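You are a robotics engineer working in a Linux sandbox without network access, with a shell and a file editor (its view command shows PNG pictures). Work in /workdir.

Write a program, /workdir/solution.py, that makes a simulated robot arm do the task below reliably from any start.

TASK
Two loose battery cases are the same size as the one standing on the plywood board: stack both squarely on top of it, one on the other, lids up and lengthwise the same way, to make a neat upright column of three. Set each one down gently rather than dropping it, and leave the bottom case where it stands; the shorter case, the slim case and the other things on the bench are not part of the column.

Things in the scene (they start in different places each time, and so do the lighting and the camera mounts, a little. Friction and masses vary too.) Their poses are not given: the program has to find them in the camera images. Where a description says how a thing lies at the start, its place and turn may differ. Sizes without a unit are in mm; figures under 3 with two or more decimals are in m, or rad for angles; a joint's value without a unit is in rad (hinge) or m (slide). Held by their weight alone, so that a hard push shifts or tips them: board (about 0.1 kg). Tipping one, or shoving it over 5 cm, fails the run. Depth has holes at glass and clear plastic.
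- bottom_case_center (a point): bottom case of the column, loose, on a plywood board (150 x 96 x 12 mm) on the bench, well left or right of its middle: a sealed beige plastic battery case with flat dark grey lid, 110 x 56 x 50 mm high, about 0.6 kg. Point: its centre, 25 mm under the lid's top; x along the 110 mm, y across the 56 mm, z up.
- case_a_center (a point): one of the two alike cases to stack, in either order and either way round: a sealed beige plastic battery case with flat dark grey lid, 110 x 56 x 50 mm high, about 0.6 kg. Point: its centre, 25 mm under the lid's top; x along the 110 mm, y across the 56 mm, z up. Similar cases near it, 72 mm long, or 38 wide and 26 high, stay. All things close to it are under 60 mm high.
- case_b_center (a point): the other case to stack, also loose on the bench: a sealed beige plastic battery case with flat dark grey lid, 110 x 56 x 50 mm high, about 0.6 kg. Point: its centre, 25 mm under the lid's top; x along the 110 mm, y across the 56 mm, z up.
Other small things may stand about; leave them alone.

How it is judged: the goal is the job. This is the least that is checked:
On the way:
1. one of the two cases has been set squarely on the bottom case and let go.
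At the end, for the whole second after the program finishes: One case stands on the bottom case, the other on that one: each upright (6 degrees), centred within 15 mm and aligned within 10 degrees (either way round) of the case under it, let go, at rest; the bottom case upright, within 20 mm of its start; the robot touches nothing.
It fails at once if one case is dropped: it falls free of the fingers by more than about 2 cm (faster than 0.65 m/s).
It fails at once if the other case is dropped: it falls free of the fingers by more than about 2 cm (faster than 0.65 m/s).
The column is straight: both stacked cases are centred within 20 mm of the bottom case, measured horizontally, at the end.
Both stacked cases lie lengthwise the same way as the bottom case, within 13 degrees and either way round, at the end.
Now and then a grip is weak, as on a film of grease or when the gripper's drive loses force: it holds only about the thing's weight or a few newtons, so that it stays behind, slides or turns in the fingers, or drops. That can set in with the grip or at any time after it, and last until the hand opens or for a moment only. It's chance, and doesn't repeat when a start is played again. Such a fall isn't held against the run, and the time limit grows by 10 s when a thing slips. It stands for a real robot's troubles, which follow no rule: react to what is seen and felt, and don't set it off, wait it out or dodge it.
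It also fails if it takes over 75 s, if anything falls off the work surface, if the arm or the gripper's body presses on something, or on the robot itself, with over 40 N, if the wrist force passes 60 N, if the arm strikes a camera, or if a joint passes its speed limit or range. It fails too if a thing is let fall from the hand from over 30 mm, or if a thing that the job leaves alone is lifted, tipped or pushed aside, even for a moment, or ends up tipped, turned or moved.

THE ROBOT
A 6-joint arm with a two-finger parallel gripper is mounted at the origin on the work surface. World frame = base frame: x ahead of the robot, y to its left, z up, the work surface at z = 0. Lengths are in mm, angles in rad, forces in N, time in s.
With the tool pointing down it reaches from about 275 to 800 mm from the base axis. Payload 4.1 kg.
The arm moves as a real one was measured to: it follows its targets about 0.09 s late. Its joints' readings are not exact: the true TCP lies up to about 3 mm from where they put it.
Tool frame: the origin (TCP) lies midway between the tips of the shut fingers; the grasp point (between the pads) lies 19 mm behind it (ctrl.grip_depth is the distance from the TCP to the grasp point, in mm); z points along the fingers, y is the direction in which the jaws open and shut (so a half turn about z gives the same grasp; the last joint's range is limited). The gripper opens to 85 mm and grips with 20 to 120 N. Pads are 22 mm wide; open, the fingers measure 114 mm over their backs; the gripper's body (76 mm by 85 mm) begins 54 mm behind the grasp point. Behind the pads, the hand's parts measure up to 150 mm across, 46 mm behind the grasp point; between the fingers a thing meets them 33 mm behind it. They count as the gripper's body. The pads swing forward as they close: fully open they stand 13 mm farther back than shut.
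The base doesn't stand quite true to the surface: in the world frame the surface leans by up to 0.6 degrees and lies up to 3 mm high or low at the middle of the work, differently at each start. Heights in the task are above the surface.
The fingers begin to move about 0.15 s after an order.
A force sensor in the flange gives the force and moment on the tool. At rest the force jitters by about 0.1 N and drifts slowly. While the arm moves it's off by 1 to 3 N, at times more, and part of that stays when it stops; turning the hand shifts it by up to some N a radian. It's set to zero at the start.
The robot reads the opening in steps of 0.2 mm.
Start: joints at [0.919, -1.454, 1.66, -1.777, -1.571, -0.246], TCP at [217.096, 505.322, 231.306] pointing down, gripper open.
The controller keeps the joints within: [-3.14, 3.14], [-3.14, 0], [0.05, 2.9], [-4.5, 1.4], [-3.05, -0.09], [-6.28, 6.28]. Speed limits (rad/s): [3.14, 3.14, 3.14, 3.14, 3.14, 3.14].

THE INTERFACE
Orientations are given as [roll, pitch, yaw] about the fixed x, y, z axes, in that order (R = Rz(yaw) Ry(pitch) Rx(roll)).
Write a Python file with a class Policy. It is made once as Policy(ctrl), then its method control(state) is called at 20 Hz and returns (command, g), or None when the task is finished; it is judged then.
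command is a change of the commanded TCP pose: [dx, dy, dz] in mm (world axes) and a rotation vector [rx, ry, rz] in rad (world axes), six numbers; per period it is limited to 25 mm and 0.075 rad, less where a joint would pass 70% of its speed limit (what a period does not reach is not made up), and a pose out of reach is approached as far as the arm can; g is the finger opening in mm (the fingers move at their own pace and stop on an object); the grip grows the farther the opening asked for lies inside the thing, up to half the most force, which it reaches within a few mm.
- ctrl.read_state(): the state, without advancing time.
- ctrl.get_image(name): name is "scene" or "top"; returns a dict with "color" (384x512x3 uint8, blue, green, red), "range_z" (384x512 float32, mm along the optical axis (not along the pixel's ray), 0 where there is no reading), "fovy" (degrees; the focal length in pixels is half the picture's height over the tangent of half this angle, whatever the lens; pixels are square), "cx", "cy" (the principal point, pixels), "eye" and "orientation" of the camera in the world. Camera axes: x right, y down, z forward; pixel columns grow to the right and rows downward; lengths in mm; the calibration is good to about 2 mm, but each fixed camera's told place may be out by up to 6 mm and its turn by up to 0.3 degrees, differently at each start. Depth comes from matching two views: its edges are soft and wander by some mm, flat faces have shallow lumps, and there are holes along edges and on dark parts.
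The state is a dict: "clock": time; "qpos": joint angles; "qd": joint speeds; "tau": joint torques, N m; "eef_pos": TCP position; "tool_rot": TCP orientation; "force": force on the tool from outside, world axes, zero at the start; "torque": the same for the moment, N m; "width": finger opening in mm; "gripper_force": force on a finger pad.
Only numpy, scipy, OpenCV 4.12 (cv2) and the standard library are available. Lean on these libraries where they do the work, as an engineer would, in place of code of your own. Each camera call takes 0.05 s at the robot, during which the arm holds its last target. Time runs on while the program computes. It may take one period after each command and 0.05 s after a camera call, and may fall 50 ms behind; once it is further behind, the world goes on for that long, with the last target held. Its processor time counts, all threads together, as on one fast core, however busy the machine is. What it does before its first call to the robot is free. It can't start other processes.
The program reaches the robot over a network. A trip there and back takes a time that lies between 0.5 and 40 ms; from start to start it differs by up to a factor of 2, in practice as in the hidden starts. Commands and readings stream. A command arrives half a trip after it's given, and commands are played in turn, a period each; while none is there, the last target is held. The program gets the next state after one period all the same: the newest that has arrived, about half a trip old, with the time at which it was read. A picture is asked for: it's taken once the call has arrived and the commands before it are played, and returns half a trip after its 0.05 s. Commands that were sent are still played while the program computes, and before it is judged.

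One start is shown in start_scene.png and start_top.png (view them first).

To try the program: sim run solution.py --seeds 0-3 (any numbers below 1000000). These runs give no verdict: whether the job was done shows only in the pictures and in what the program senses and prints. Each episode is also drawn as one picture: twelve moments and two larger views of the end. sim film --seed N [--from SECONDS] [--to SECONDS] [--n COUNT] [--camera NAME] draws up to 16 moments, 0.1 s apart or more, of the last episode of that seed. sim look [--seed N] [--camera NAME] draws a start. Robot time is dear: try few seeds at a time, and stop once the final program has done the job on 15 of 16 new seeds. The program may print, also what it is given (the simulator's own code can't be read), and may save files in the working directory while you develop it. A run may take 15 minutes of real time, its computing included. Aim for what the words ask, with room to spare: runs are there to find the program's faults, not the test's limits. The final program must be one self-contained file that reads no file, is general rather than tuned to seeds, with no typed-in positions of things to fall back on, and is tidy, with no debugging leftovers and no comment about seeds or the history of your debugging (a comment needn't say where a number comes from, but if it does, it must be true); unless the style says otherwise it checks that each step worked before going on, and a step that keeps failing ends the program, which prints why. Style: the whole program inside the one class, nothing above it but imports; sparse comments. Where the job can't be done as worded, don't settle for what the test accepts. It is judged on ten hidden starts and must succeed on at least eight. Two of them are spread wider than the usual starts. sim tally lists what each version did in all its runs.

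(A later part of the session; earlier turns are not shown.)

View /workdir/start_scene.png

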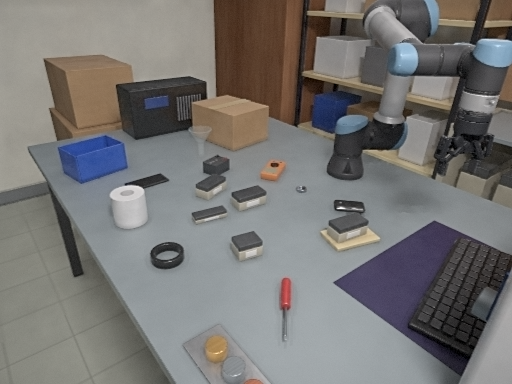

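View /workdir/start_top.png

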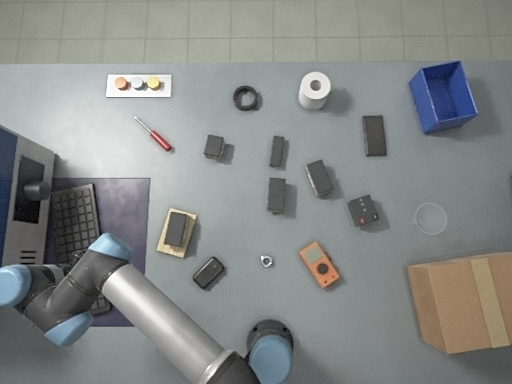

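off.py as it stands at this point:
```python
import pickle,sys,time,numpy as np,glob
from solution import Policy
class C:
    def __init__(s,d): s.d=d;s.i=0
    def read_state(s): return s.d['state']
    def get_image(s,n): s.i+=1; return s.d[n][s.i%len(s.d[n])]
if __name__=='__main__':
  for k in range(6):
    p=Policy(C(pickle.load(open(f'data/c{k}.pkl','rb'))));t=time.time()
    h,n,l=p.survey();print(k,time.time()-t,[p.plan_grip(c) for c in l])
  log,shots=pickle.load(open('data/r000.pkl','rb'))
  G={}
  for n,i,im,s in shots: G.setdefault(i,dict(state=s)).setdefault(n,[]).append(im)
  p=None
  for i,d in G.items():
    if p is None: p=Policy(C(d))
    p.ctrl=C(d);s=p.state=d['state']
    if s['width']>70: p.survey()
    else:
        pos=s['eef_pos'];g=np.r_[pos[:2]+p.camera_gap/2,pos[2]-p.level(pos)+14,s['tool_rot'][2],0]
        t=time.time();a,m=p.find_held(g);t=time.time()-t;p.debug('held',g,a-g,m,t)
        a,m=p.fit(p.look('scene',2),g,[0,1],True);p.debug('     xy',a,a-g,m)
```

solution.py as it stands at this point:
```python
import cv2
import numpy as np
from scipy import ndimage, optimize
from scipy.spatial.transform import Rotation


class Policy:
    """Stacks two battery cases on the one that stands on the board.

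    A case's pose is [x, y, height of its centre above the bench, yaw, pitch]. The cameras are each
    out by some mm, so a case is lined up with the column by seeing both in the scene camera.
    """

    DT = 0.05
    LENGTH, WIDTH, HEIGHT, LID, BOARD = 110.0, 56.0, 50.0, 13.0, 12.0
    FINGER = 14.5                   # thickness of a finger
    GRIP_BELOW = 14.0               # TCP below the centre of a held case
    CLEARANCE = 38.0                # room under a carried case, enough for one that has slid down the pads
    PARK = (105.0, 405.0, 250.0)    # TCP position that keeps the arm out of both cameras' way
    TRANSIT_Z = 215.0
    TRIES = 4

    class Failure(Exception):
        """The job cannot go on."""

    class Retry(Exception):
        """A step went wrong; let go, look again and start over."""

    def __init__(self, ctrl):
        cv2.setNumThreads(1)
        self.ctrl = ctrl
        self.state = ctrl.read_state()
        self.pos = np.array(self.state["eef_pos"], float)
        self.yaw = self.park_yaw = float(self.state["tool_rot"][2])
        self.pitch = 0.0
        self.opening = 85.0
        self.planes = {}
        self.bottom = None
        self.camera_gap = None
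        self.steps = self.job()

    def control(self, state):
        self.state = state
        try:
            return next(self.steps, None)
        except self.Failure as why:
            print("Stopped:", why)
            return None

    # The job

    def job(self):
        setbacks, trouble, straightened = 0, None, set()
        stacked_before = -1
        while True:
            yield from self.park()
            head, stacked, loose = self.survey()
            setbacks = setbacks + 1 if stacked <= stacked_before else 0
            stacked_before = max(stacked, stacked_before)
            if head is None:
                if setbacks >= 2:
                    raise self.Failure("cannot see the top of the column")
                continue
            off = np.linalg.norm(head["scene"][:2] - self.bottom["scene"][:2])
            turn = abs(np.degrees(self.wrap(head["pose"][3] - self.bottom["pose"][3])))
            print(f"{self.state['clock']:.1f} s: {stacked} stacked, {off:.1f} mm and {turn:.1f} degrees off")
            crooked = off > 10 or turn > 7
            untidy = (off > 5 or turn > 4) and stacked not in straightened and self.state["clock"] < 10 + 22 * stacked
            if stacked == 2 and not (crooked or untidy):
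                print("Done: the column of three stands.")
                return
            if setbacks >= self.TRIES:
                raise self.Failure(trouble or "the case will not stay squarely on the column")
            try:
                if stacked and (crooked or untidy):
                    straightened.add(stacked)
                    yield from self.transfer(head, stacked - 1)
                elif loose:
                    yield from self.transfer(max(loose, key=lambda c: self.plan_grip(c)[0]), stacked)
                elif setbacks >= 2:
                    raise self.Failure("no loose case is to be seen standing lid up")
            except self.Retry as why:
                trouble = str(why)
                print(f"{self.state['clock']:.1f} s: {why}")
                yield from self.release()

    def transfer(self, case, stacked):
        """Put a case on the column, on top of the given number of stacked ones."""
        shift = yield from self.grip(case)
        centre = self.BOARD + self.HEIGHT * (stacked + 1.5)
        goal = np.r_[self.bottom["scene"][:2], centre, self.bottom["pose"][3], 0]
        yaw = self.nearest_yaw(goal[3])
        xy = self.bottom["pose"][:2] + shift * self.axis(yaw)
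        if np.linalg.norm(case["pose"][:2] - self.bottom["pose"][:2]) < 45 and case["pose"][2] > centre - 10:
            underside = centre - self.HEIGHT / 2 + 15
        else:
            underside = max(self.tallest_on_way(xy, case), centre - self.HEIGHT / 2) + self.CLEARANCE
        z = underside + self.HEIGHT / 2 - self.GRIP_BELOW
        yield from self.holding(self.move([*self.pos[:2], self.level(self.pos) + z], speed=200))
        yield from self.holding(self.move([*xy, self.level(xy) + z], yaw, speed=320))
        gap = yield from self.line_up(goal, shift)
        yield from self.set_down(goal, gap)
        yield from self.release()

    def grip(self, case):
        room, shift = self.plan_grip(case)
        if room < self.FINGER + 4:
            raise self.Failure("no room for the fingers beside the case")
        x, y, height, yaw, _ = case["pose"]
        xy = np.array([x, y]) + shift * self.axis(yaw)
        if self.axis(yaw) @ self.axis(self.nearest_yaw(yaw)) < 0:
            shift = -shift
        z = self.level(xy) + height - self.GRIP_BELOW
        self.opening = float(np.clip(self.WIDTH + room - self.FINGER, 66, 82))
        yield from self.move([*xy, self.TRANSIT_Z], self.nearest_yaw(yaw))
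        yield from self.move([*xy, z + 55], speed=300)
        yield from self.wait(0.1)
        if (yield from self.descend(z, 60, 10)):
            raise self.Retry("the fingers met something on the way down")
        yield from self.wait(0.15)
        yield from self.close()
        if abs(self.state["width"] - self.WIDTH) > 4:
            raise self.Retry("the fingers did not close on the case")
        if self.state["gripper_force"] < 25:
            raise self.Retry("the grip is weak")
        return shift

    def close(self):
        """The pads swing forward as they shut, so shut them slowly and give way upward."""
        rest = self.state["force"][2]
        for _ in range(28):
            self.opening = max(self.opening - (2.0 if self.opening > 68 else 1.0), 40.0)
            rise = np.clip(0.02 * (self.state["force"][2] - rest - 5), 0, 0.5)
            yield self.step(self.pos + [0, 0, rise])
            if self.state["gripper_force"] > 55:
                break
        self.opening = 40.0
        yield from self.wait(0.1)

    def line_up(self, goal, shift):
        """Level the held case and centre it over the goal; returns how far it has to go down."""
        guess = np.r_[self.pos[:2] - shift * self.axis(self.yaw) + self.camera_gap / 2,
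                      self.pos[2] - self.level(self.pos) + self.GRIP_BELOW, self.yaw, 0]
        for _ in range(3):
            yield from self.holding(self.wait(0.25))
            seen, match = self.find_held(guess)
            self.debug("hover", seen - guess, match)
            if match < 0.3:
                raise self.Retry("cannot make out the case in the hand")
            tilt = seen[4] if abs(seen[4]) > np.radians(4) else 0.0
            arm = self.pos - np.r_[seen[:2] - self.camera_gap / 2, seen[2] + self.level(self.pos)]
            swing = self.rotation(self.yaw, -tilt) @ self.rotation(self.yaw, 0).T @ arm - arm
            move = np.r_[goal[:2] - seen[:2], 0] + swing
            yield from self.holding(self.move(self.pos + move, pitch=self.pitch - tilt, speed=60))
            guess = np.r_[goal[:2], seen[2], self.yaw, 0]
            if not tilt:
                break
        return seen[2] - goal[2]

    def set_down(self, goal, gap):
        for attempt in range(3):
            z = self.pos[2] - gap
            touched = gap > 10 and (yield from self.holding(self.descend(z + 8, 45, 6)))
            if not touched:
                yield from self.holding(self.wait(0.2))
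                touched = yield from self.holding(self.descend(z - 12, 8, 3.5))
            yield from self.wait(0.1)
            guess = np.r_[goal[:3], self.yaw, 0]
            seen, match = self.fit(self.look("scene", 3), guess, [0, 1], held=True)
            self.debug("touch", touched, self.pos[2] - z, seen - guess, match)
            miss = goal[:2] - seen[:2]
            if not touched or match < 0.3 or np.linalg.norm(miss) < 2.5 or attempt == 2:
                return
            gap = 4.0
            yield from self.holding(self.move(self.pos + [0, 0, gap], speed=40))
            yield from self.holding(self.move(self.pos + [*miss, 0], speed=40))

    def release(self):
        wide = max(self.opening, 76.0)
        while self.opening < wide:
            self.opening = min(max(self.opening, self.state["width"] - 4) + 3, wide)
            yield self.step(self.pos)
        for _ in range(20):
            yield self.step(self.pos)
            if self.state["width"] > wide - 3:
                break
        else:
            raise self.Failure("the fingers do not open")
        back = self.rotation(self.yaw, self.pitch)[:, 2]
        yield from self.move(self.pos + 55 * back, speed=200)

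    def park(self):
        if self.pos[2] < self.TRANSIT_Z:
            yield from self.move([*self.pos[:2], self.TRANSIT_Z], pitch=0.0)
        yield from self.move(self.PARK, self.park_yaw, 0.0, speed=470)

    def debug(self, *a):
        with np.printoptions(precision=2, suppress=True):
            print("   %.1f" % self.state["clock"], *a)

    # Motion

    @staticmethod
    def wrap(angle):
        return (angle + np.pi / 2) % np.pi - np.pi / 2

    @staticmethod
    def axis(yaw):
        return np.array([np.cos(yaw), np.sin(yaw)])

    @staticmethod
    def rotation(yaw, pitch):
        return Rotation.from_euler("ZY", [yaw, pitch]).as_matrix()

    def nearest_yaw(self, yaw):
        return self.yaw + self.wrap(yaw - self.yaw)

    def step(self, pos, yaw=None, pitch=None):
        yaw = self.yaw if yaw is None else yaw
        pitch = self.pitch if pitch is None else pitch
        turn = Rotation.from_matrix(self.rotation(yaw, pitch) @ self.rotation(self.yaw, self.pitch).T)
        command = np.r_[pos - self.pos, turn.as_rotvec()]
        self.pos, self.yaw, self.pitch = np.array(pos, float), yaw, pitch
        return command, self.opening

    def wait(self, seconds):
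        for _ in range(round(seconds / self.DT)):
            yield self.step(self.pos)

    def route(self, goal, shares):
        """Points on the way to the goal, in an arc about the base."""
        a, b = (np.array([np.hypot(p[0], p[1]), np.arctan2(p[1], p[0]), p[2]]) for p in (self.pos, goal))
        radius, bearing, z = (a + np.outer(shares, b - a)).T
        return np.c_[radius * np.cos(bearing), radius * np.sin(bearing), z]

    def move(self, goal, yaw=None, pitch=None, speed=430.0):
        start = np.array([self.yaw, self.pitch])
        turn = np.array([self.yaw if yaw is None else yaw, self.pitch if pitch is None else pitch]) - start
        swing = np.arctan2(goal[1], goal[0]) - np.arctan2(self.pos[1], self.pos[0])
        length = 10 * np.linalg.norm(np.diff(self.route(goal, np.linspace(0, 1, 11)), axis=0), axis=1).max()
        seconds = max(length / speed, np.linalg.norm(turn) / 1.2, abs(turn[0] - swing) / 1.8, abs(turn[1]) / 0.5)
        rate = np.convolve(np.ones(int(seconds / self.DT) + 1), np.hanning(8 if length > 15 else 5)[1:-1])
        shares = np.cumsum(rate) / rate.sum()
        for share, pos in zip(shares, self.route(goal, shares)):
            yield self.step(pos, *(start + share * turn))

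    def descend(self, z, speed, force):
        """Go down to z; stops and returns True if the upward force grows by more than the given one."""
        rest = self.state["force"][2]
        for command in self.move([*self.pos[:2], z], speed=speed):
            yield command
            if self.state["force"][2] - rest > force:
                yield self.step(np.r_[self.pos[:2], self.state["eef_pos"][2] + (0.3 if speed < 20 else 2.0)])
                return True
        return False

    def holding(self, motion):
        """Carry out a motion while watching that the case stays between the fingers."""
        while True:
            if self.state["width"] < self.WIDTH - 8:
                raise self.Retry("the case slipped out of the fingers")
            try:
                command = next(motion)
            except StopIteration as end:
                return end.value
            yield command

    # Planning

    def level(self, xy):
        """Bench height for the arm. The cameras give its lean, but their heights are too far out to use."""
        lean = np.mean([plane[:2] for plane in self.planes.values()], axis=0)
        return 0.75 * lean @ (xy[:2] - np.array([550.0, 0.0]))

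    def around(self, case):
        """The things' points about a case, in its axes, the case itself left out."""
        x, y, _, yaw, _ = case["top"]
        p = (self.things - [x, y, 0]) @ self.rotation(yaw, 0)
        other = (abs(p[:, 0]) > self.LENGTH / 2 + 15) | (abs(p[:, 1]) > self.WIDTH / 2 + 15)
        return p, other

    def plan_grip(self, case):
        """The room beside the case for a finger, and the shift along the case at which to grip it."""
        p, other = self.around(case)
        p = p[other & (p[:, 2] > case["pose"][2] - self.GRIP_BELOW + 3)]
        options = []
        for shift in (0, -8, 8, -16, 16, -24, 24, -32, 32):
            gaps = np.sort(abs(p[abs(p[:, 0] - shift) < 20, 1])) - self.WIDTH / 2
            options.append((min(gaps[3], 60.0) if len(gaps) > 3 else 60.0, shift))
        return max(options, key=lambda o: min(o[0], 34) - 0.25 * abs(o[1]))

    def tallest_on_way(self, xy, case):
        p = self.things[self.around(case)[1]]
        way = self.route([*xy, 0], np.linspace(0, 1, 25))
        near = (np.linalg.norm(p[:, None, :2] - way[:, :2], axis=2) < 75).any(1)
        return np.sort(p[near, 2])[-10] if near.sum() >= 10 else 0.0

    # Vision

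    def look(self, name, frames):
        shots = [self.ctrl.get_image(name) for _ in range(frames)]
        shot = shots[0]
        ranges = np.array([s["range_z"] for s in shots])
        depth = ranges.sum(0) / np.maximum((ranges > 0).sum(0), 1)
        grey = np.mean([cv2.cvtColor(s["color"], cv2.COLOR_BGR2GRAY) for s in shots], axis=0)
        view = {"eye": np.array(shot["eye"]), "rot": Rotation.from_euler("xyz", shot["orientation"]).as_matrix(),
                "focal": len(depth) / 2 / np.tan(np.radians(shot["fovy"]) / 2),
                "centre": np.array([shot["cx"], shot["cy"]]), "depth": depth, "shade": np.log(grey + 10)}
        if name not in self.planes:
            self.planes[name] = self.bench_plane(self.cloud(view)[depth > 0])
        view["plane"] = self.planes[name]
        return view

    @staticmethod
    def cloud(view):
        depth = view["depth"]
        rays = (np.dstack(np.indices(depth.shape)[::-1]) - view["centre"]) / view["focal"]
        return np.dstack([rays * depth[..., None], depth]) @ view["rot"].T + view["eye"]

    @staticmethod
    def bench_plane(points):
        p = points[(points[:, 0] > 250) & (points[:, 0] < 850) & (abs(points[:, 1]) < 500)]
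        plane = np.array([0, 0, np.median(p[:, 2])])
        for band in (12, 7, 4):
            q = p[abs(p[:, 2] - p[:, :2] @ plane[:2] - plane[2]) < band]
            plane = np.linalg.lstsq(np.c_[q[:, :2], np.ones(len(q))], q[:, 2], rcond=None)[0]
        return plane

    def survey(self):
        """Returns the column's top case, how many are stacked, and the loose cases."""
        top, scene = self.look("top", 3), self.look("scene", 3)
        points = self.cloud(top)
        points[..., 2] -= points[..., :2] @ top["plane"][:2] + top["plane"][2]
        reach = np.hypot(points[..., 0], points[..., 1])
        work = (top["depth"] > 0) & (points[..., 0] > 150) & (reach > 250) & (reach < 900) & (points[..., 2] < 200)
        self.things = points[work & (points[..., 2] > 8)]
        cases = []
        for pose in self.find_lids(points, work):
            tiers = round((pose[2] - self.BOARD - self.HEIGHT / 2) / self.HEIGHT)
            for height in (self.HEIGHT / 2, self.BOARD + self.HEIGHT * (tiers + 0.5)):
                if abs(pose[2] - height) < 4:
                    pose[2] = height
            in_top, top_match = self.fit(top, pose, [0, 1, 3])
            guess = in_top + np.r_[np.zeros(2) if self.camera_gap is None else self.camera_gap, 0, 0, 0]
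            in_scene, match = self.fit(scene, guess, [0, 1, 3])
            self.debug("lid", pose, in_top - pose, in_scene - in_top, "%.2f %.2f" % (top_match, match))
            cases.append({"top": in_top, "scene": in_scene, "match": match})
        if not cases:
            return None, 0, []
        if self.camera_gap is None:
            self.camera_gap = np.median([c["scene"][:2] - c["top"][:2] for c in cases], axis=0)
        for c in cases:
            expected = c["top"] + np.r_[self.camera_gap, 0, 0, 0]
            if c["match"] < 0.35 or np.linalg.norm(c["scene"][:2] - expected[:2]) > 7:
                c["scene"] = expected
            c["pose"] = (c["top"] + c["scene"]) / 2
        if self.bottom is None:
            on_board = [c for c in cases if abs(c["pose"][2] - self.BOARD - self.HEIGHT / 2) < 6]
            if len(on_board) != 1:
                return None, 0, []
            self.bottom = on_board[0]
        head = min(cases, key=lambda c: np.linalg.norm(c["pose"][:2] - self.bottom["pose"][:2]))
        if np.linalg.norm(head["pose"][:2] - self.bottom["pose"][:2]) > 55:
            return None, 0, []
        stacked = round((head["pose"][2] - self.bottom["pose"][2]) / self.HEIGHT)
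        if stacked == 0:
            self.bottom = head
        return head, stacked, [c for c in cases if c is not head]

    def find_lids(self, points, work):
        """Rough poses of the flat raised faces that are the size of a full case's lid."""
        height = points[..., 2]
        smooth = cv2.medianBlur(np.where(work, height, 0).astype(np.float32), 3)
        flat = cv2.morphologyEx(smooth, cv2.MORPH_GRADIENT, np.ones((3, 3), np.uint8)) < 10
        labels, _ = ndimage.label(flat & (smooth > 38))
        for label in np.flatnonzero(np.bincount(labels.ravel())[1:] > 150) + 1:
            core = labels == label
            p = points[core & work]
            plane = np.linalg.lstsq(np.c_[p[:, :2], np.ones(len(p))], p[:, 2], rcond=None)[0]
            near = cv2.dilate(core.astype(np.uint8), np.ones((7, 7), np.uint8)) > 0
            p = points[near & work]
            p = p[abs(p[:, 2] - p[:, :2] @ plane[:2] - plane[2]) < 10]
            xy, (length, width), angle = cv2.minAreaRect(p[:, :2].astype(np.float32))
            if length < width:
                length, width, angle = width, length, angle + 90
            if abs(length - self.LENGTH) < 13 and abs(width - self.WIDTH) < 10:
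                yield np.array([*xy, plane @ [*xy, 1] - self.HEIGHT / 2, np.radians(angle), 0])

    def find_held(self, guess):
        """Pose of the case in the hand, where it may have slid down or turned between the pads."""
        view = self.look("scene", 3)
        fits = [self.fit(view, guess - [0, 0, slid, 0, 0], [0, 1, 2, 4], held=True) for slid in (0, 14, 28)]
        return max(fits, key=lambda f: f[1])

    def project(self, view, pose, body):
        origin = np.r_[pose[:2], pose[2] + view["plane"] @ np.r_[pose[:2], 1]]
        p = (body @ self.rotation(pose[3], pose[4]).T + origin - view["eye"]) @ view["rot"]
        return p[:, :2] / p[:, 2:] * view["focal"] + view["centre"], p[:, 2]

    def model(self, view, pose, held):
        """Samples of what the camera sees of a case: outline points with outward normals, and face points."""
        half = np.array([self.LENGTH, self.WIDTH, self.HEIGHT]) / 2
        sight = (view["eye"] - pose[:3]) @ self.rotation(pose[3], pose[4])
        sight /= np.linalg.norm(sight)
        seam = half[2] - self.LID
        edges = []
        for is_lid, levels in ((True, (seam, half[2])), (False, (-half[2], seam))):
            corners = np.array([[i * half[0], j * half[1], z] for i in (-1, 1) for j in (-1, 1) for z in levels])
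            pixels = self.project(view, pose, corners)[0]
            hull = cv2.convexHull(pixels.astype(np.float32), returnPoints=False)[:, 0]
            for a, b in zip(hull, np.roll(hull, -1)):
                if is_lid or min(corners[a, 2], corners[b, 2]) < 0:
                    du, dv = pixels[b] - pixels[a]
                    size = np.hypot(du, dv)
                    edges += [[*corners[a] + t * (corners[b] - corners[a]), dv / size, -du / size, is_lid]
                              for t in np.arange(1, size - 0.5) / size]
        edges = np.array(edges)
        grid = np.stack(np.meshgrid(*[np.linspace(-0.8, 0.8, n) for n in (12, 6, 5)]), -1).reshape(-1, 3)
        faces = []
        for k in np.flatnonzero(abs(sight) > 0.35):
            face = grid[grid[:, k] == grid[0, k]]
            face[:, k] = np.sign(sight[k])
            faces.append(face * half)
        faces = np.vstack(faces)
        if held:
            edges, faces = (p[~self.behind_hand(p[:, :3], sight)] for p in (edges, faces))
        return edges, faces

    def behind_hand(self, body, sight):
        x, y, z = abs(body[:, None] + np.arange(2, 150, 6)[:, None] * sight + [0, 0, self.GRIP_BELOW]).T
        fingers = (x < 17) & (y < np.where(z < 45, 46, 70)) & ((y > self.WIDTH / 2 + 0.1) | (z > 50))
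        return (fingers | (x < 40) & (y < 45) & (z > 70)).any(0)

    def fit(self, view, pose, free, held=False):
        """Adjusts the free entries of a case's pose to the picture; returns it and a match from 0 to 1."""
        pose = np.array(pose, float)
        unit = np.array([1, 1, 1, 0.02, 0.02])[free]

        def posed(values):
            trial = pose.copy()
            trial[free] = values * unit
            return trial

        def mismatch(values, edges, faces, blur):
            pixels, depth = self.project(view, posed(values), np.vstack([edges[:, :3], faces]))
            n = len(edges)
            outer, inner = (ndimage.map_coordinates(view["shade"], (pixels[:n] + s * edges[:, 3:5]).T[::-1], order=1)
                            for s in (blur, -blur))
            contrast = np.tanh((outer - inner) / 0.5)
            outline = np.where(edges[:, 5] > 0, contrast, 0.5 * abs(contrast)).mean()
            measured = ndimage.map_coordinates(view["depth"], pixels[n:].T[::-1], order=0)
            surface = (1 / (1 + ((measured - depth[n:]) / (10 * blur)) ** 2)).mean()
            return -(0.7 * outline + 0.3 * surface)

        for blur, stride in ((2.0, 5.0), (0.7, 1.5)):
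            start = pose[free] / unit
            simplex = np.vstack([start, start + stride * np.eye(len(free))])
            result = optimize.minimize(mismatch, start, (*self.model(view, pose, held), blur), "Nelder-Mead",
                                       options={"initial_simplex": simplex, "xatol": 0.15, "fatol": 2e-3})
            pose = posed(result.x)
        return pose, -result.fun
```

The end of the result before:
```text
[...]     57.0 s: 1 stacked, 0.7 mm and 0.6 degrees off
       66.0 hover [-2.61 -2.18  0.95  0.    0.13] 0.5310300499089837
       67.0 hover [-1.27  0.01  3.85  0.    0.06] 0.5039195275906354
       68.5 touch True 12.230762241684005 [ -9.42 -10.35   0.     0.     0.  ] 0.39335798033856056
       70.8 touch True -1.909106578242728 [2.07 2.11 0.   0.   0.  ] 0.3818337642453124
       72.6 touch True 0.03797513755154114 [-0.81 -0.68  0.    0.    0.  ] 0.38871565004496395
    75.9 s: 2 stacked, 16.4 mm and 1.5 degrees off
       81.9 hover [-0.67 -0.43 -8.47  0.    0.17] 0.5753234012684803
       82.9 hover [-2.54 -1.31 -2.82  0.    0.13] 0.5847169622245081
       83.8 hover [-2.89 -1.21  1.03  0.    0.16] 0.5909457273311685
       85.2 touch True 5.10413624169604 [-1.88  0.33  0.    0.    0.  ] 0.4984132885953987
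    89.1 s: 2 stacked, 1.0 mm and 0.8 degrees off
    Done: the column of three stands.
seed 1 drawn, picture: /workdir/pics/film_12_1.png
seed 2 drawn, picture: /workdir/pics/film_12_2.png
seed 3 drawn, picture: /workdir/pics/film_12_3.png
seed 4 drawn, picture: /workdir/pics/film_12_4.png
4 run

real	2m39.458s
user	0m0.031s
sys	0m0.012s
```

```bash
cd /workdir; ls -la data; cat > rec.py <<'E'
import pickle,sys,io,numpy as np,cv2
from solution import Policy
from off import C
def load(fn):
    log,shots=pickle.load(open(fn,'rb'));G={}
    for n,i,im,s in shots:
        im=dict(im)
        if im['range_z'].dtype!=np.float32: im['range_z']=im['range_z'].astype(np.float32)/8
        G.setdefault(i,dict(state=s,log=log[max(i-1,0)])).setdefault(n,[]).append(im)
    return log,G
def draw(p,view,col,pose,held,k=7):
    e,f=p.model(view,pose,held);c=p.project(view,pose,np.zeros((1,3)))[0][0].round()
    im=cv2.resize(cv2.getRectSubPix(col,(61,61),tuple(c)),None,fx=k,fy=k,interpolation=cv2.INTER_CUBIC)
    im=(255*(im/255)**.7).astype(np.uint8)
    for q,t in zip(p.project(view,pose,e[:,:3])[0],e[:,5]):
        cv2.circle(im,tuple(((q-c+30.5)*k-.5).round().astype(int).tolist()),1,(0,0,255) if t else (0,255,0),-1)
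    return im
E
cat > o2.py <<'E'
from rec import *
log,G=load('data/r13387_52836.pkl');p=None;T=[]
for i,d in G.items():
    if p is None: p=Policy(C(d))
    p.ctrl=C(d);s=p.state=d['state']
    if s['width']>70:
        h,n,l=p.survey();v=p.look('scene',3)
        for c in [h]+l:
            p.debug(' free',p.fit(v,c['scene'],[0,1,2,4])[0]-c['scene'])
    else:
        pos=s['eef_pos'];g=np.r_[pos[:2]+p.camera_gap/2,pos[2]-p.level(pos)+14,s['tool_rot'][2],0]
        a,m=p.find_held(g);p.debug('held',s['tool_rot'],g,a-g,m,s['force'],s['torque'])
        T.append(draw(p,p.look('scene',3),d['scene'][0]['color'],a,True))
T+=[T[0]*0]*20
cv2.imwrite('a.png',np.vstack([np.hstack(T[i:i+4]) for i in (0,4,8)]))
E
python3 o2.py
```

View /workdir/a.png

```text
total 236316
drwxr-xr-x 2 agent agent     4096 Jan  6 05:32 .
drwxr-xr-x 4 agent agent     4096 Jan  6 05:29 ..
-rw-r--r-- 1 agent agent 11012870 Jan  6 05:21 c0.pkl
-rw-r--r-- 1 agent agent 11012870 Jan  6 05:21 c1.pkl
-rw-r--r-- 1 agent agent 11012870 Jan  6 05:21 c2.pkl
-rw-r--r-- 1 agent agent 11012870 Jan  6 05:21 c3.pkl
-rw-r--r-- 1 agent agent 11012870 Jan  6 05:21 c4.pkl
-rw-r--r-- 1 agent agent 11012870 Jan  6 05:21 c5.pkl
-rw-r--r-- 1 agent agent 41675761 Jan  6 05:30 r13387_27457.pkl
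-rw-r--r-- 1 agent agent 67108864 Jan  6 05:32 r13387_48237.pkl
-rw-r--r-- 1 agent agent 67108864 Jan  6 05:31 r13387_54547.pkl
Traceback (most recent call last):
  File "/workdir/o2.py", line 2, in <module>
    log,G=load('data/r13387_52836.pkl');p=None;T=[]
          ~~~~^^^^^^^^^^^^^^^^^^^^^^^^^
  File "/workdir/rec.py", line 5, in load
    log,shots=pickle.load(open(fn,'rb'));G={}
                          ~~~~^^^^^^^^^
FileNotFoundError: [Errno 2] No such file or directory: 'data/r13387_52836.pkl'
```

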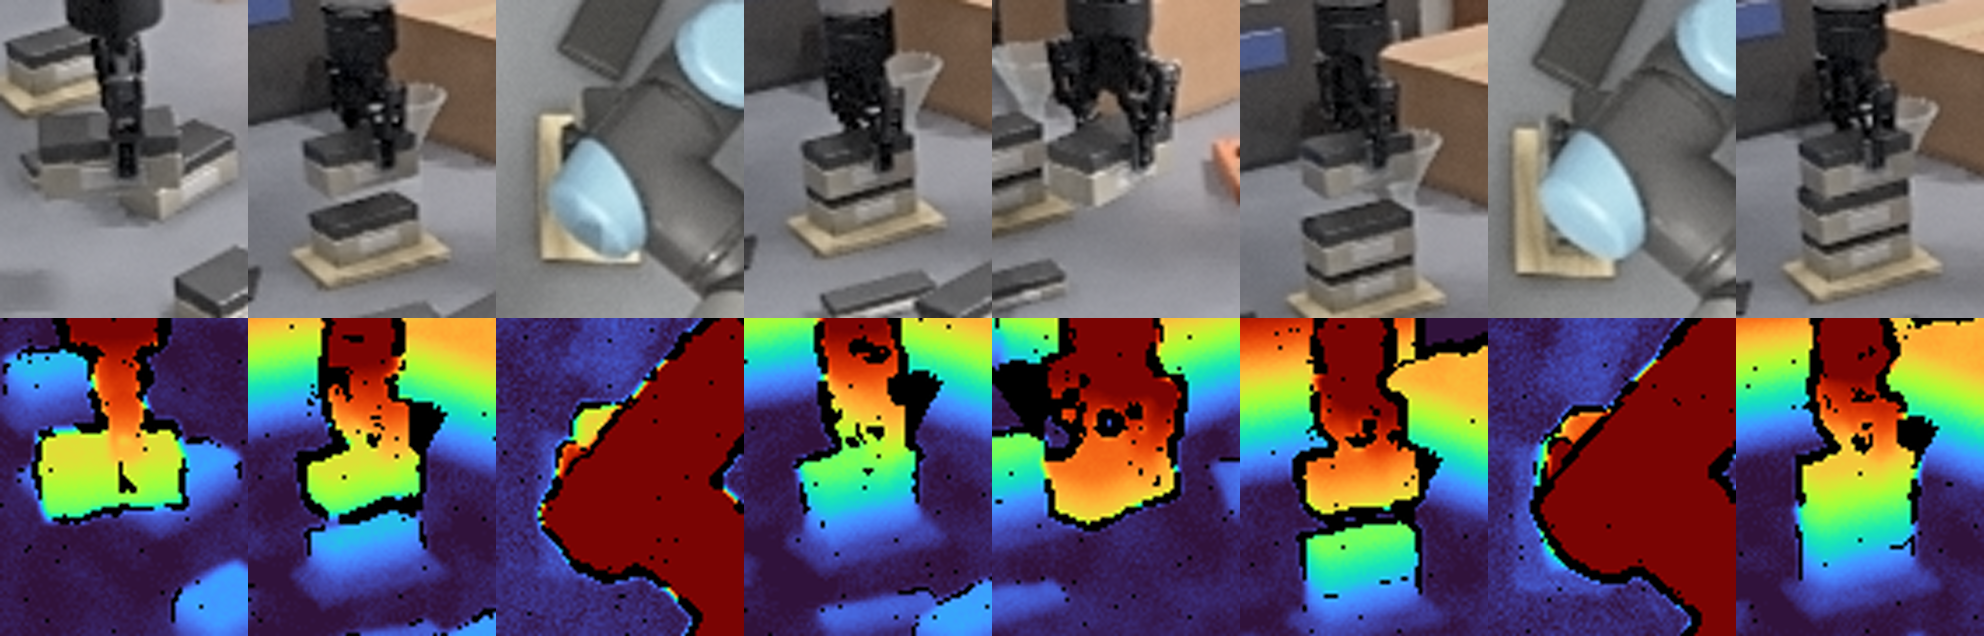

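```bash
cd /workdir; cat > salv.py <<'E'
import pickle
for fn in('48237','54547'):
    u=pickle._Unpickler(open(f'data/r13387_{fn}.pkl','rb'))
    try:u.load()
    except Exception as e:print(repr(e))
    M=list(u.memo.values())
    log=M[0];shots=[m for m in M if isinstance(m,tuple) and len(m)==4 and isinstance(m[0],str) and m[0] in('top','scene')]
    print(len(log),len(shots));pickle.dump((log,shots),open(f'data/s{fn}.pkl','wb'))
E
python3 salv.py; rm data/r13387_48237.pkl data/r13387_54547.pkl; sed -i "s|load('data/r13387_52836.pkl')|load(sys.argv[1])|" o2.py; python3 o2.py data/s48237.pkl
```

View /workdir/a.png

```text
EOFError()
1596 48
EOFError()
1315 48
   0.6 lid [655.9   49.34  25.     0.28   0.  ] [ 1.32 -0.16  0.   -0.02  0.  ] [4.21 4.98 0.   0.04 0.  ] 0.54 0.45
   0.6 lid [534.42 324.51  37.     0.15   0.  ] [ 0.65  1.32  0.   -0.01  0.  ] [3.03 2.81 0.   0.05 0.  ] 0.53 0.51
   0.6 lid [570.74 -64.66  25.     3.03   0.  ] [2.6  0.46 0.   0.02 0.  ] [3.   5.43 0.   0.03 0.  ] 0.52 0.51
   0.6  free [-0.53 -0.7  -1.5   0.   -0.  ]
   0.6  free [-0.89 -0.73 -1.33  0.    0.  ]
   0.6  free [ 0.86 -0.96 -0.77  0.    0.01]
   9.2 held [3.14 0.   0.17] [537.75 329.7  127.69   0.17   0.  ] [-2.72 -2.2   1.12  0.    0.09] 0.5612388485907008 [ 0.77  2.47 -4.5 ] [ 0.08 -0.03 -0.02]
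   10.1 held [ 3.14 -0.11  0.17] [543.05 331.6  128.22   0.17   0.  ] [-5.   -2.69  3.96  0.    0.03] 0.5373545213970057 [ 0.02  2.87 -5.58] [ 0.04  0.34 -0.01]
   12.2 held [-3.14 -0.11  0.17] [543.82 331.64  92.68   0.17   0.  ] [-5.4  -3.1   3.68  0.    0.03] 0.5735971763915468 [-1.05  2.91  1.02] [-0.12  0.87 -0.01]
   14.1 held [ 3.14 -0.11  0.17] [551.3  338.68  92.76   0.17   0.  ] [-5.29 -2.63  1.75  0.   -0.  ] 0.5964222307743663 [-0.72  2.56 -0.44] [-0.13  0.71 -0.01]
   17.4 lid [549.37 336.84  87.     0.15   0.  ] [-0.34 -0.33  0.    0.01  0.  ] [1.96 1.73 0.   0.06 0.  ] 0.62 0.43
   17.4 lid [570.98 -63.28  25.     3.07   0.  ] [ 2.02 -0.61  0.   -0.02  0.  ] [4.52 5.54 0.   0.07 0.  ] 0.52 0.53
   17.4  free [-0.79 -0.52 -2.1   0.   -0.01]
   17.4  free [-1.43 -2.39 -1.76  0.    0.02]
   23.5 held [3.14 0.   0.17] [537.79 329.61 101.48   0.17   0.  ] [-3.4  -2.71  1.43  0.    0.11] 0.5960328740259202 [-0.08  2.75 -4.84] [ 0.08  0.02 -0.02]
   24.3 held [ 3.14 -0.12  0.17] [542.87 331.35 102.01   0.17   0.  ] [-5.23 -2.78  2.46  0.    0.01] 0.568977234401814 [-0.47  3.   -5.34] [ 0.02  0.35 -0.01]
   25.8 held [-3.14 -0.12  0.17] [543.87 331.67  92.64   0.17   0.  ] [-4.87 -2.97  3.19  0.    0.03] 0.5758402909772109 [ 1.25  3.78 -0.23] [ 0.19  0.15 -0.02]
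   27.7 held [ 3.14 -0.12  0.17] [550.04 338.86  92.6    0.17   0.  ] [-4.78 -2.63  1.12  0.   -0.01] 0.5980546456327853 [-0.82  2.29 -0.33] [-0.14  0.71 -0.01]
   30.9 lid [547.13 337.08  87.     0.12   0.  ] [ 0.93 -0.64  0.    0.03  0.  ] [2.31 1.94 0.   0.05 0.  ] 0.63 0.42
   30.9 lid [572.04 -64.75  25.     3.05   0.  ] [ 1.51  0.8   0.   -0.    0.  ] [3.9  5.43 0.   0.05 0.  ] 0.52 0.53
   30.9  free [ 1.03  0.01 -2.34  0.   -0.03]
   30.9  free [-0.84 -2.46 -1.44  0.    0.01]
   37.0 held [3.14 0.   0.17] [537.8  329.62 101.5    0.17   0.  ] [-3.95 -2.73  0.81  0.    0.1 ] 0.5970103668558981 [ 0.64  3.13 -5.54] [ 0.09 -0.02 -0.02]
   37.9 held [ 3.14 -0.12  0.17] [543.58 331.68 102.1    0.17   0.  ] [-5.63 -2.4   3.25  0.    0.01] 0.5648475517133893 [ 0.19  2.49 -6.43] [ 0.02  0.34 -0.01]
```

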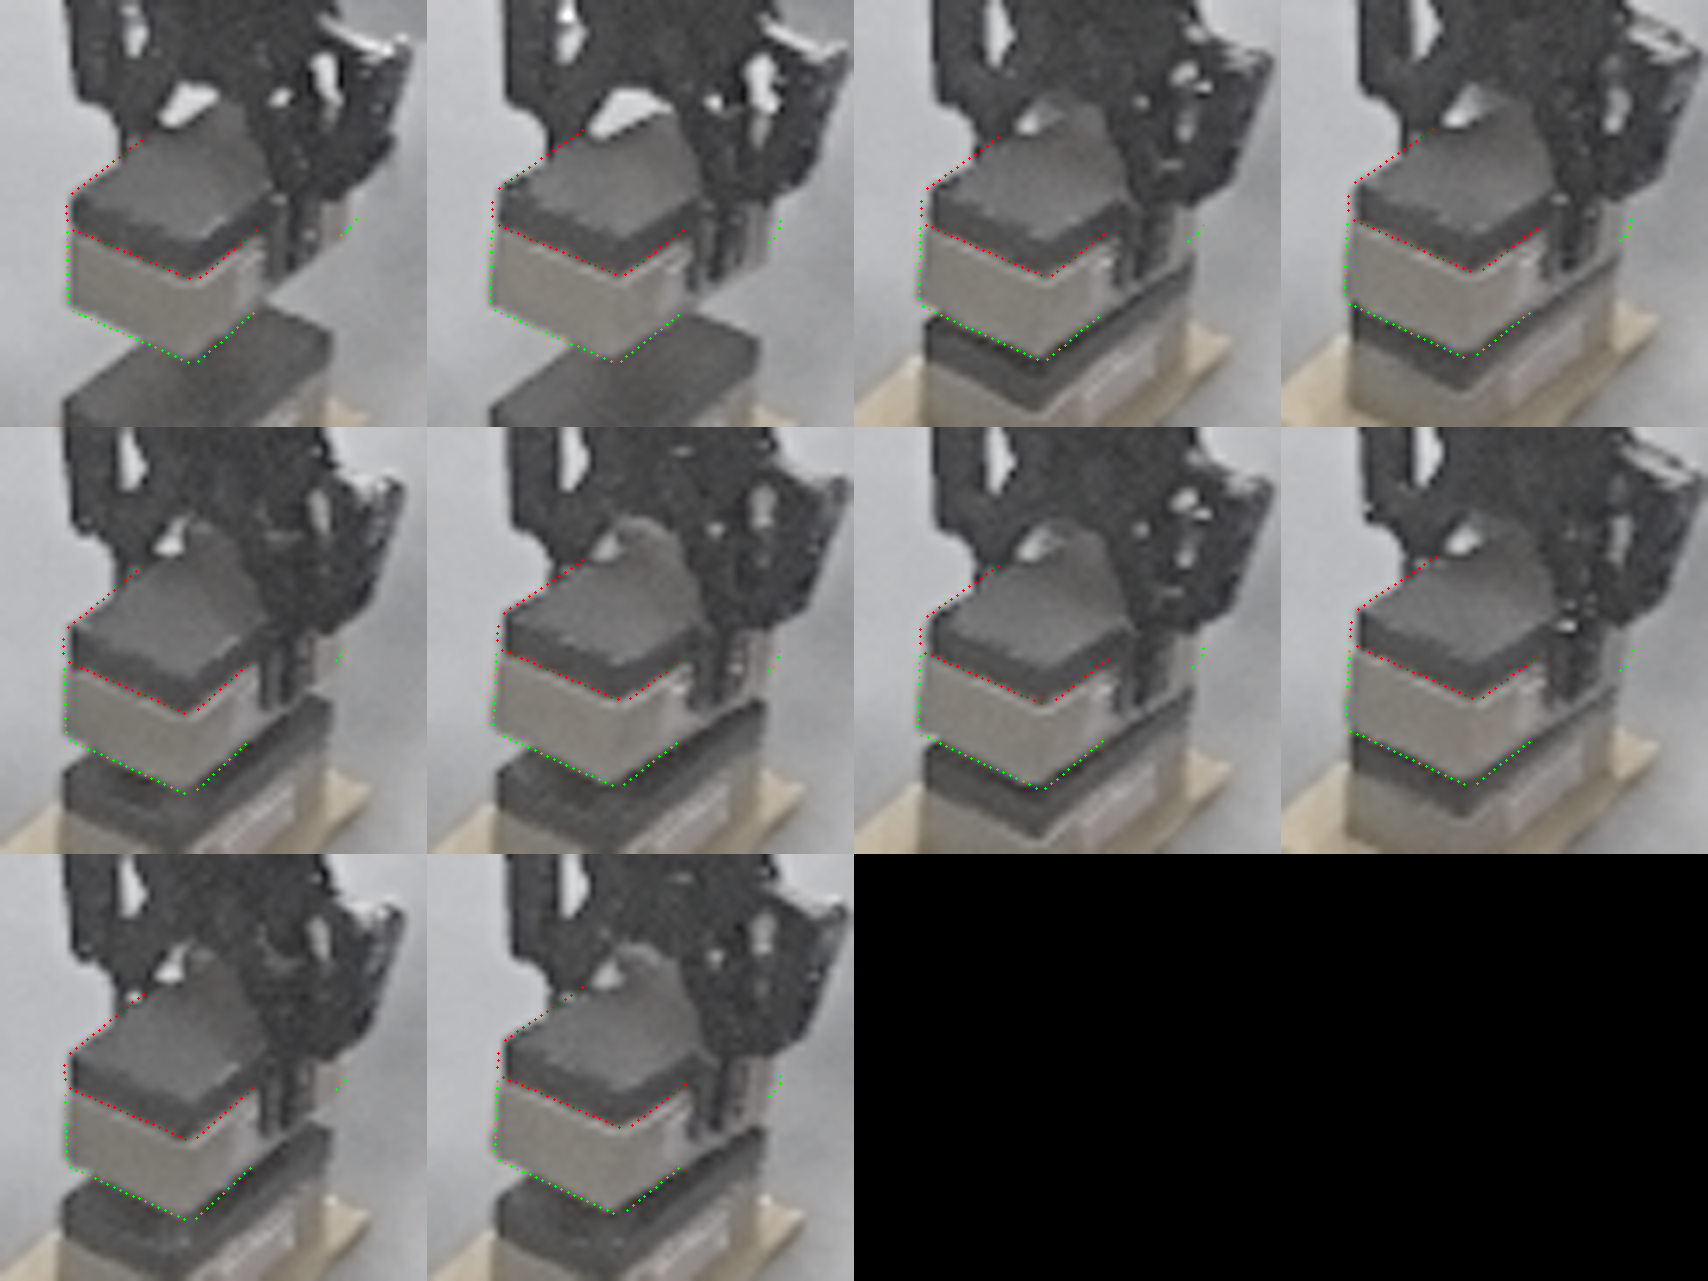

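```bash
cd /workdir; cat > o3.py <<'E'
from rec import *
import re,itertools
from multiprocessing import Pool
src=open('solution.py').read()
runs=[load(f)[1] for f in('data/s48237.pkl','data/s54547.pkl','data/r13387_27457.pkl')]
def trial(a):
    shade,lid,inset,dw,fx,top=a
    s=src
    if shade=='lin': s=s.replace('np.log(grey + 10)','grey / (cv2.GaussianBlur(grey, (0, 0), 3) + 10)')
    s=s.replace('50.0, 13.0, 12.0','50.0, %f, 12.0'%lid).replace('half = np.array([self.LENGTH, self.WIDTH, self.HEIGHT]) / 2','half = np.array([self.LENGTH, self.WIDTH, self.HEIGHT]) / 2-[%f,%f,0]'%(inset,inset))
    s=s.replace('(seam, half[2])','(seam, half[2]-%f)'%top)
    s=s.replace('0.7 * outline + 0.3 * surface','%f*outline+%f*surface'%(1-dw,dw))
    if fx: s=s.replace('(x < 17) & (y < np.where(z < 45, 46, 70))','(x < 13) & (y < np.where(z < 45, 42, 60))').replace('(x < 40) & (y < 45) & (z > 70)','(x < 32) & (y < 40) & (z > 76)')
    ns={};exec(s,ns);P=ns['Policy'];P.debug=lambda *a:0
    E=[];M=[];Z=[]
    for G in runs:
        p=None
        for i,d in G.items():
            if p is None: p=P(C(d));p.survey()
            if 'scene' not in d: continue
            p.ctrl=C(d);s=p.state=d['state']
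            if s['width']<70:
                pos=s['eef_pos'];g=np.r_[pos[:2]+p.camera_gap/2,pos[2]-p.level(pos)+14,s['tool_rot'][2],0]
                r,m=p.fit(p.look('scene',3),g,[0,1,2,4],True);E.append((r[4]-s['tool_rot'][1])*np.sign(np.cos(g[3]-.6)));M.append(m);Z.append(r[2]-g[2])
    return a,np.mean(E),np.sqrt(np.mean(np.square(E))),np.max(np.abs(E)),np.mean(M),np.mean(Z)
with Pool(4) as pool: R=pool.map(trial,list(itertools.product(('log','lin'),(12,13.5,15),(0,1),(.1,.3),(0,1),(0,1.5))))
for r in sorted(R,key=lambda r:r[2]): print(r[0],np.round(r[1:],3))
E
OMP_NUM_THREADS=1 python3 o3.py
```

```text
('log', 15, 1, 0.3, 1, 1.5) [ 0.024  0.032  0.064  0.549 -1.595]
('log', 15, 1, 0.1, 0, 1.5) [ 0.025  0.039  0.078  0.501 -1.788]
('log', 15, 1, 0.1, 1, 1.5) [ 0.027  0.045  0.098  0.476 -1.676]
('lin', 15, 1, 0.3, 1, 1.5) [ 0.035  0.046  0.107  0.518 -1.097]
('log', 15, 1, 0.3, 0, 1.5) [ 0.035  0.046  0.1    0.569 -1.139]
('lin', 15, 1, 0.3, 0, 1.5) [ 0.037  0.049  0.115  0.536 -1.162]
('lin', 15, 1, 0.1, 0, 1.5) [ 0.04   0.049  0.103  0.46  -1.025]
('log', 15, 1, 0.3, 1, 0) [ 0.04   0.049  0.093  0.544 -0.911]
('lin', 15, 0, 0.3, 1, 0) [ 0.042  0.051  0.098  0.497 -1.056]
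('lin', 15, 1, 0.1, 1, 1.5) [ 0.04   0.052  0.106  0.441 -0.872]
('lin', 15, 1, 0.3, 1, 0) [ 0.044  0.055  0.112  0.516 -1.006]
('lin', 15, 0, 0.3, 0, 0) [ 0.045  0.056  0.125  0.518 -0.977]
('log', 15, 1, 0.3, 0, 0) [ 0.047  0.056  0.099  0.564 -0.653]
('log', 15, 1, 0.1, 1, 0) [ 0.047  0.058  0.145  0.472 -0.609]
('lin', 15, 0, 0.3, 0, 1.5) [ 0.051  0.059  0.104  0.515 -0.91 ]
('lin', 15, 1, 0.3, 0, 0) [ 0.051  0.061  0.116  0.531 -0.554]
('lin', 15, 1, 0.1, 1, 0) [ 0.051  0.063  0.149  0.439 -0.536]
('log', 13.5, 1, 0.3, 1, 1.5) [ 0.055  0.064  0.123  0.539 -1.041]
('log', 15, 1, 0.1, 0, 0) [ 0.054  0.064  0.116  0.499 -0.24 ]
('lin', 15, 1, 0.1, 0, 0) [ 0.055  0.065  0.125  0.46  -0.314]
('lin', 15, 0, 0.3, 1, 1.5) [ 0.054  0.066  0.138  0.497 -0.544]
('lin', 15, 0, 0.1, 1, 0) [ 0.055  0.067  0.126  0.428 -0.579]
('log', 15, 0, 0.3, 1, 1.5) [ 0.056  0.067  0.134  0.52  -0.364]
('log', 13.5, 1, 0.1, 1, 1.5) [ 0.053  0.067  0.13   0.463 -1.182]
('log', 15, 0, 0.3, 0, 1.5) [ 0.058  0.067  0.151  0.545 -0.332]
('lin', 13.5, 1, 0.3, 0, 1.5) [ 0.059  0.068  0.152  0.525 -0.921]
('lin', 13.5, 1, 0.3, 1, 1.5) [ 0.058  0.069  0.131  0.505 -0.848]
('lin', 13.5, 1, 0.3, 0, 0) [ 0.063  0.069  0.113  0.526 -0.978]
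('log', 13.5, 1, 0.3, 1, 0) [ 0.062  0.07   0.141  0.537 -0.842]
('log', 13.5, 1, 0.3, 0, 1.5) [ 0.062  0.071  0.117  0.56  -0.542]
('log', 15, 0, 0.3, 1, 0) [ 0.061  0.071  0.117  0.521 -0.195]
('lin', 13.5, 1, 0.3, 1, 0) [ 0.064  0.073  0.136  0.506 -0.713]
('log', 15, 0, 0.3, 0, 0) [ 0.061  0.074  0.15   0.548 -0.056]
('log', 15, 0, 0.1, 0, 1.5) [ 0.067  0.076  0.135  0.485 -0.159]
('lin', 13.5, 1, 0.1, 0, 1.5) [ 0.068  0.076  0.113  0.444 -0.859]
('log', 13.5, 1, 0.3, 0, 0) [ 0.069  0.076  0.13   0.56  -0.59 ]
('log', 15, 0, 0.1, 1, 0) [0.063 0.077 0.151 0.461 0.202]
('log', 15, 0, 0.1, 1, 1.5) [0.067 0.078 0.141 0.458 0.332]
('log', 13.5, 1, 0.1, 0, 1.5) [ 0.066  0.078  0.157  0.486 -0.389]
('lin', 12, 1, 0.3, 1, 0) [ 0.072  0.079  0.118  0.488 -1.213]
('lin', 13.5, 1, 0.1, 1, 1.5) [ 0.07   0.079  0.139  0.424 -0.504]
('lin', 15, 0, 0.1, 1, 1.5) [ 0.067  0.079  0.148  0.425 -0.089]
('lin', 15, 0, 0.1, 0, 0) [ 0.069  0.08   0.134  0.448 -0.152]
('log', 13.5, 0, 0.3, 1, 1.5) [ 0.071  0.081  0.146  0.521 -0.488]
('log', 15, 0, 0.1, 0, 0) [0.07  0.081 0.14  0.491 0.565]
('lin', 13.5, 0, 0.3, 1, 0) [ 0.072  0.082  0.136  0.492 -0.795]
('lin', 13.5, 0, 0.3, 0, 1.5) [ 0.072  0.082  0.151  0.513 -0.745]
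('lin', 12, 1, 0.3, 1, 1.5) [ 0.075  0.083  0.151  0.483 -1.104]
('lin', 15, 0, 0.1, 0, 1.5) [0.074 0.084 0.144 0.448 0.275]
('lin', 13.5, 0, 0.3, 1, 1.5) [ 0.073  0.084  0.143  0.49  -0.684]
('log', 13.5, 0, 0.3, 0, 1.5) [ 0.078  0.087  0.134  0.545 -0.276]
('lin', 12, 1, 0.3, 0, 1.5) [ 0.079  0.087  0.145  0.504 -0.921]
('log', 13.5, 1, 0.1, 0, 0) [ 0.078  0.088  0.169  0.491 -0.076]
('lin', 12, 1, 0.3, 0, 0) [ 0.079  0.089  0.137  0.505 -1.036]
('log', 13.5, 0, 0.3, 1, 0) [ 0.079  0.09   0.146  0.521 -0.105]
('log', 13.5, 1, 0.1, 1, 0) [0.079 0.09  0.172 0.463 0.009]
('lin', 13.5, 1, 0.1, 0, 0) [ 0.081  0.09   0.155  0.449 -0.174]
('lin', 13.5, 0, 0.3, 0, 0) [ 0.082  0.091  0.142  0.512 -0.398]
('log', 12, 1, 0.3, 1, 1.5) [ 0.083  0.095  0.16   0.519 -0.344]
('log', 12, 1, 0.1, 1, 1.5) [ 0.086  0.096  0.16   0.443 -0.691]
('log', 12, 1, 0.3, 0, 1.5) [ 0.088  0.098  0.154  0.541 -0.244]
('log', 12, 1, 0.3, 1, 0) [ 0.089  0.1    0.153  0.521 -0.209]
('lin', 12, 0, 0.3, 1, 0) [ 0.09   0.1    0.16   0.479 -0.815]
('log', 12, 1, 0.1, 0, 1.5) [ 0.088  0.101  0.151  0.465 -0.387]
('lin', 12, 0, 0.3, 1, 1.5) [ 0.092  0.101  0.158  0.478 -0.53 ]
('lin', 13.5, 1, 0.1, 1, 0) [0.091 0.102 0.179 0.428 0.465]
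('log', 13.5, 0, 0.3, 0, 0) [0.091 0.102 0.161 0.547 0.428]
('log', 12, 0, 0.3, 1, 1.5) [ 0.091  0.102  0.168  0.509 -0.404]
('log', 13.5, 0, 0.1, 1, 1.5) [0.091 0.103 0.173 0.451 0.273]
('lin', 13.5, 0, 0.1, 0, 0) [ 0.088  0.105  0.171  0.437 -0.426]
('lin', 12, 1, 0.1, 1, 1.5) [ 0.087  0.105  0.192  0.398 -0.695]
('lin', 13.5, 0, 0.1, 1, 0) [ 0.089  0.106  0.166  0.413 -0.097]
('log', 13.5, 0, 0.1, 0, 0) [0.096 0.107 0.157 0.487 0.621]
('lin', 13.5, 0, 0.1, 0, 1.5) [ 0.097  0.108  0.173  0.438 -0.045]
('lin', 12, 1, 0.1, 0, 1.5) [ 0.094  0.109  0.17   0.417 -0.348]
('log', 12, 1, 0.3, 0, 0) [0.101 0.111 0.158 0.545 0.218]
('log', 13.5, 0, 0.1, 0, 1.5) [0.1   0.112 0.184 0.482 0.719]
('lin', 13.5, 0, 0.1, 1, 1.5) [0.101 0.112 0.164 0.418 0.22 ]
('log', 12, 0, 0.3, 1, 0) [0.104 0.113 0.168 0.508 0.126]
('lin', 12, 1, 0.1, 1, 0) [ 0.093  0.113  0.2    0.403 -0.581]
('lin', 12, 1, 0.1, 0, 0) [ 0.082  0.115  0.218  0.418 -0.647]
('lin', 12, 0, 0.3, 0, 1.5) [0.106 0.117 0.196 0.499 0.084]
('log', 12, 1, 0.1, 0, 0) [0.106 0.118 0.198 0.47  0.408]
('log', 12, 1, 0.1, 1, 0) [0.106 0.118 0.197 0.447 0.256]
('log', 13.5, 0, 0.1, 1, 0) [0.107 0.119 0.18  0.45  1.201]
('lin', 12, 0, 0.3, 0, 0) [0.11  0.12  0.164 0.503 0.107]
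('log', 12, 0, 0.3, 0, 1.5) [0.11  0.12  0.183 0.536 0.481]
('log', 12, 0, 0.3, 0, 0) [0.113 0.124 0.178 0.541 0.491]
('log', 12, 0, 0.1, 0, 1.5) [0.116 0.127 0.205 0.467 0.35 ]
('lin', 12, 0, 0.1, 1, 0) [0.123 0.134 0.197 0.405 0.599]
('log', 12, 0, 0.1, 0, 0) [0.119 0.135 0.204 0.471 0.509]
('lin', 12, 0, 0.1, 0, 0) [0.12  0.136 0.2   0.425 0.352]
('log', 12, 0, 0.1, 1, 0) [0.125 0.138 0.19  0.439 0.498]
('lin', 12, 0, 0.1, 0, 1.5) [0.13  0.141 0.203 0.423 0.667]
('lin', 12, 0, 0.1, 1, 1.5) [0.127 0.142 0.22  0.402 0.867]
('log', 12, 0, 0.1, 1, 1.5) [0.131 0.143 0.228 0.437 1.296]
```

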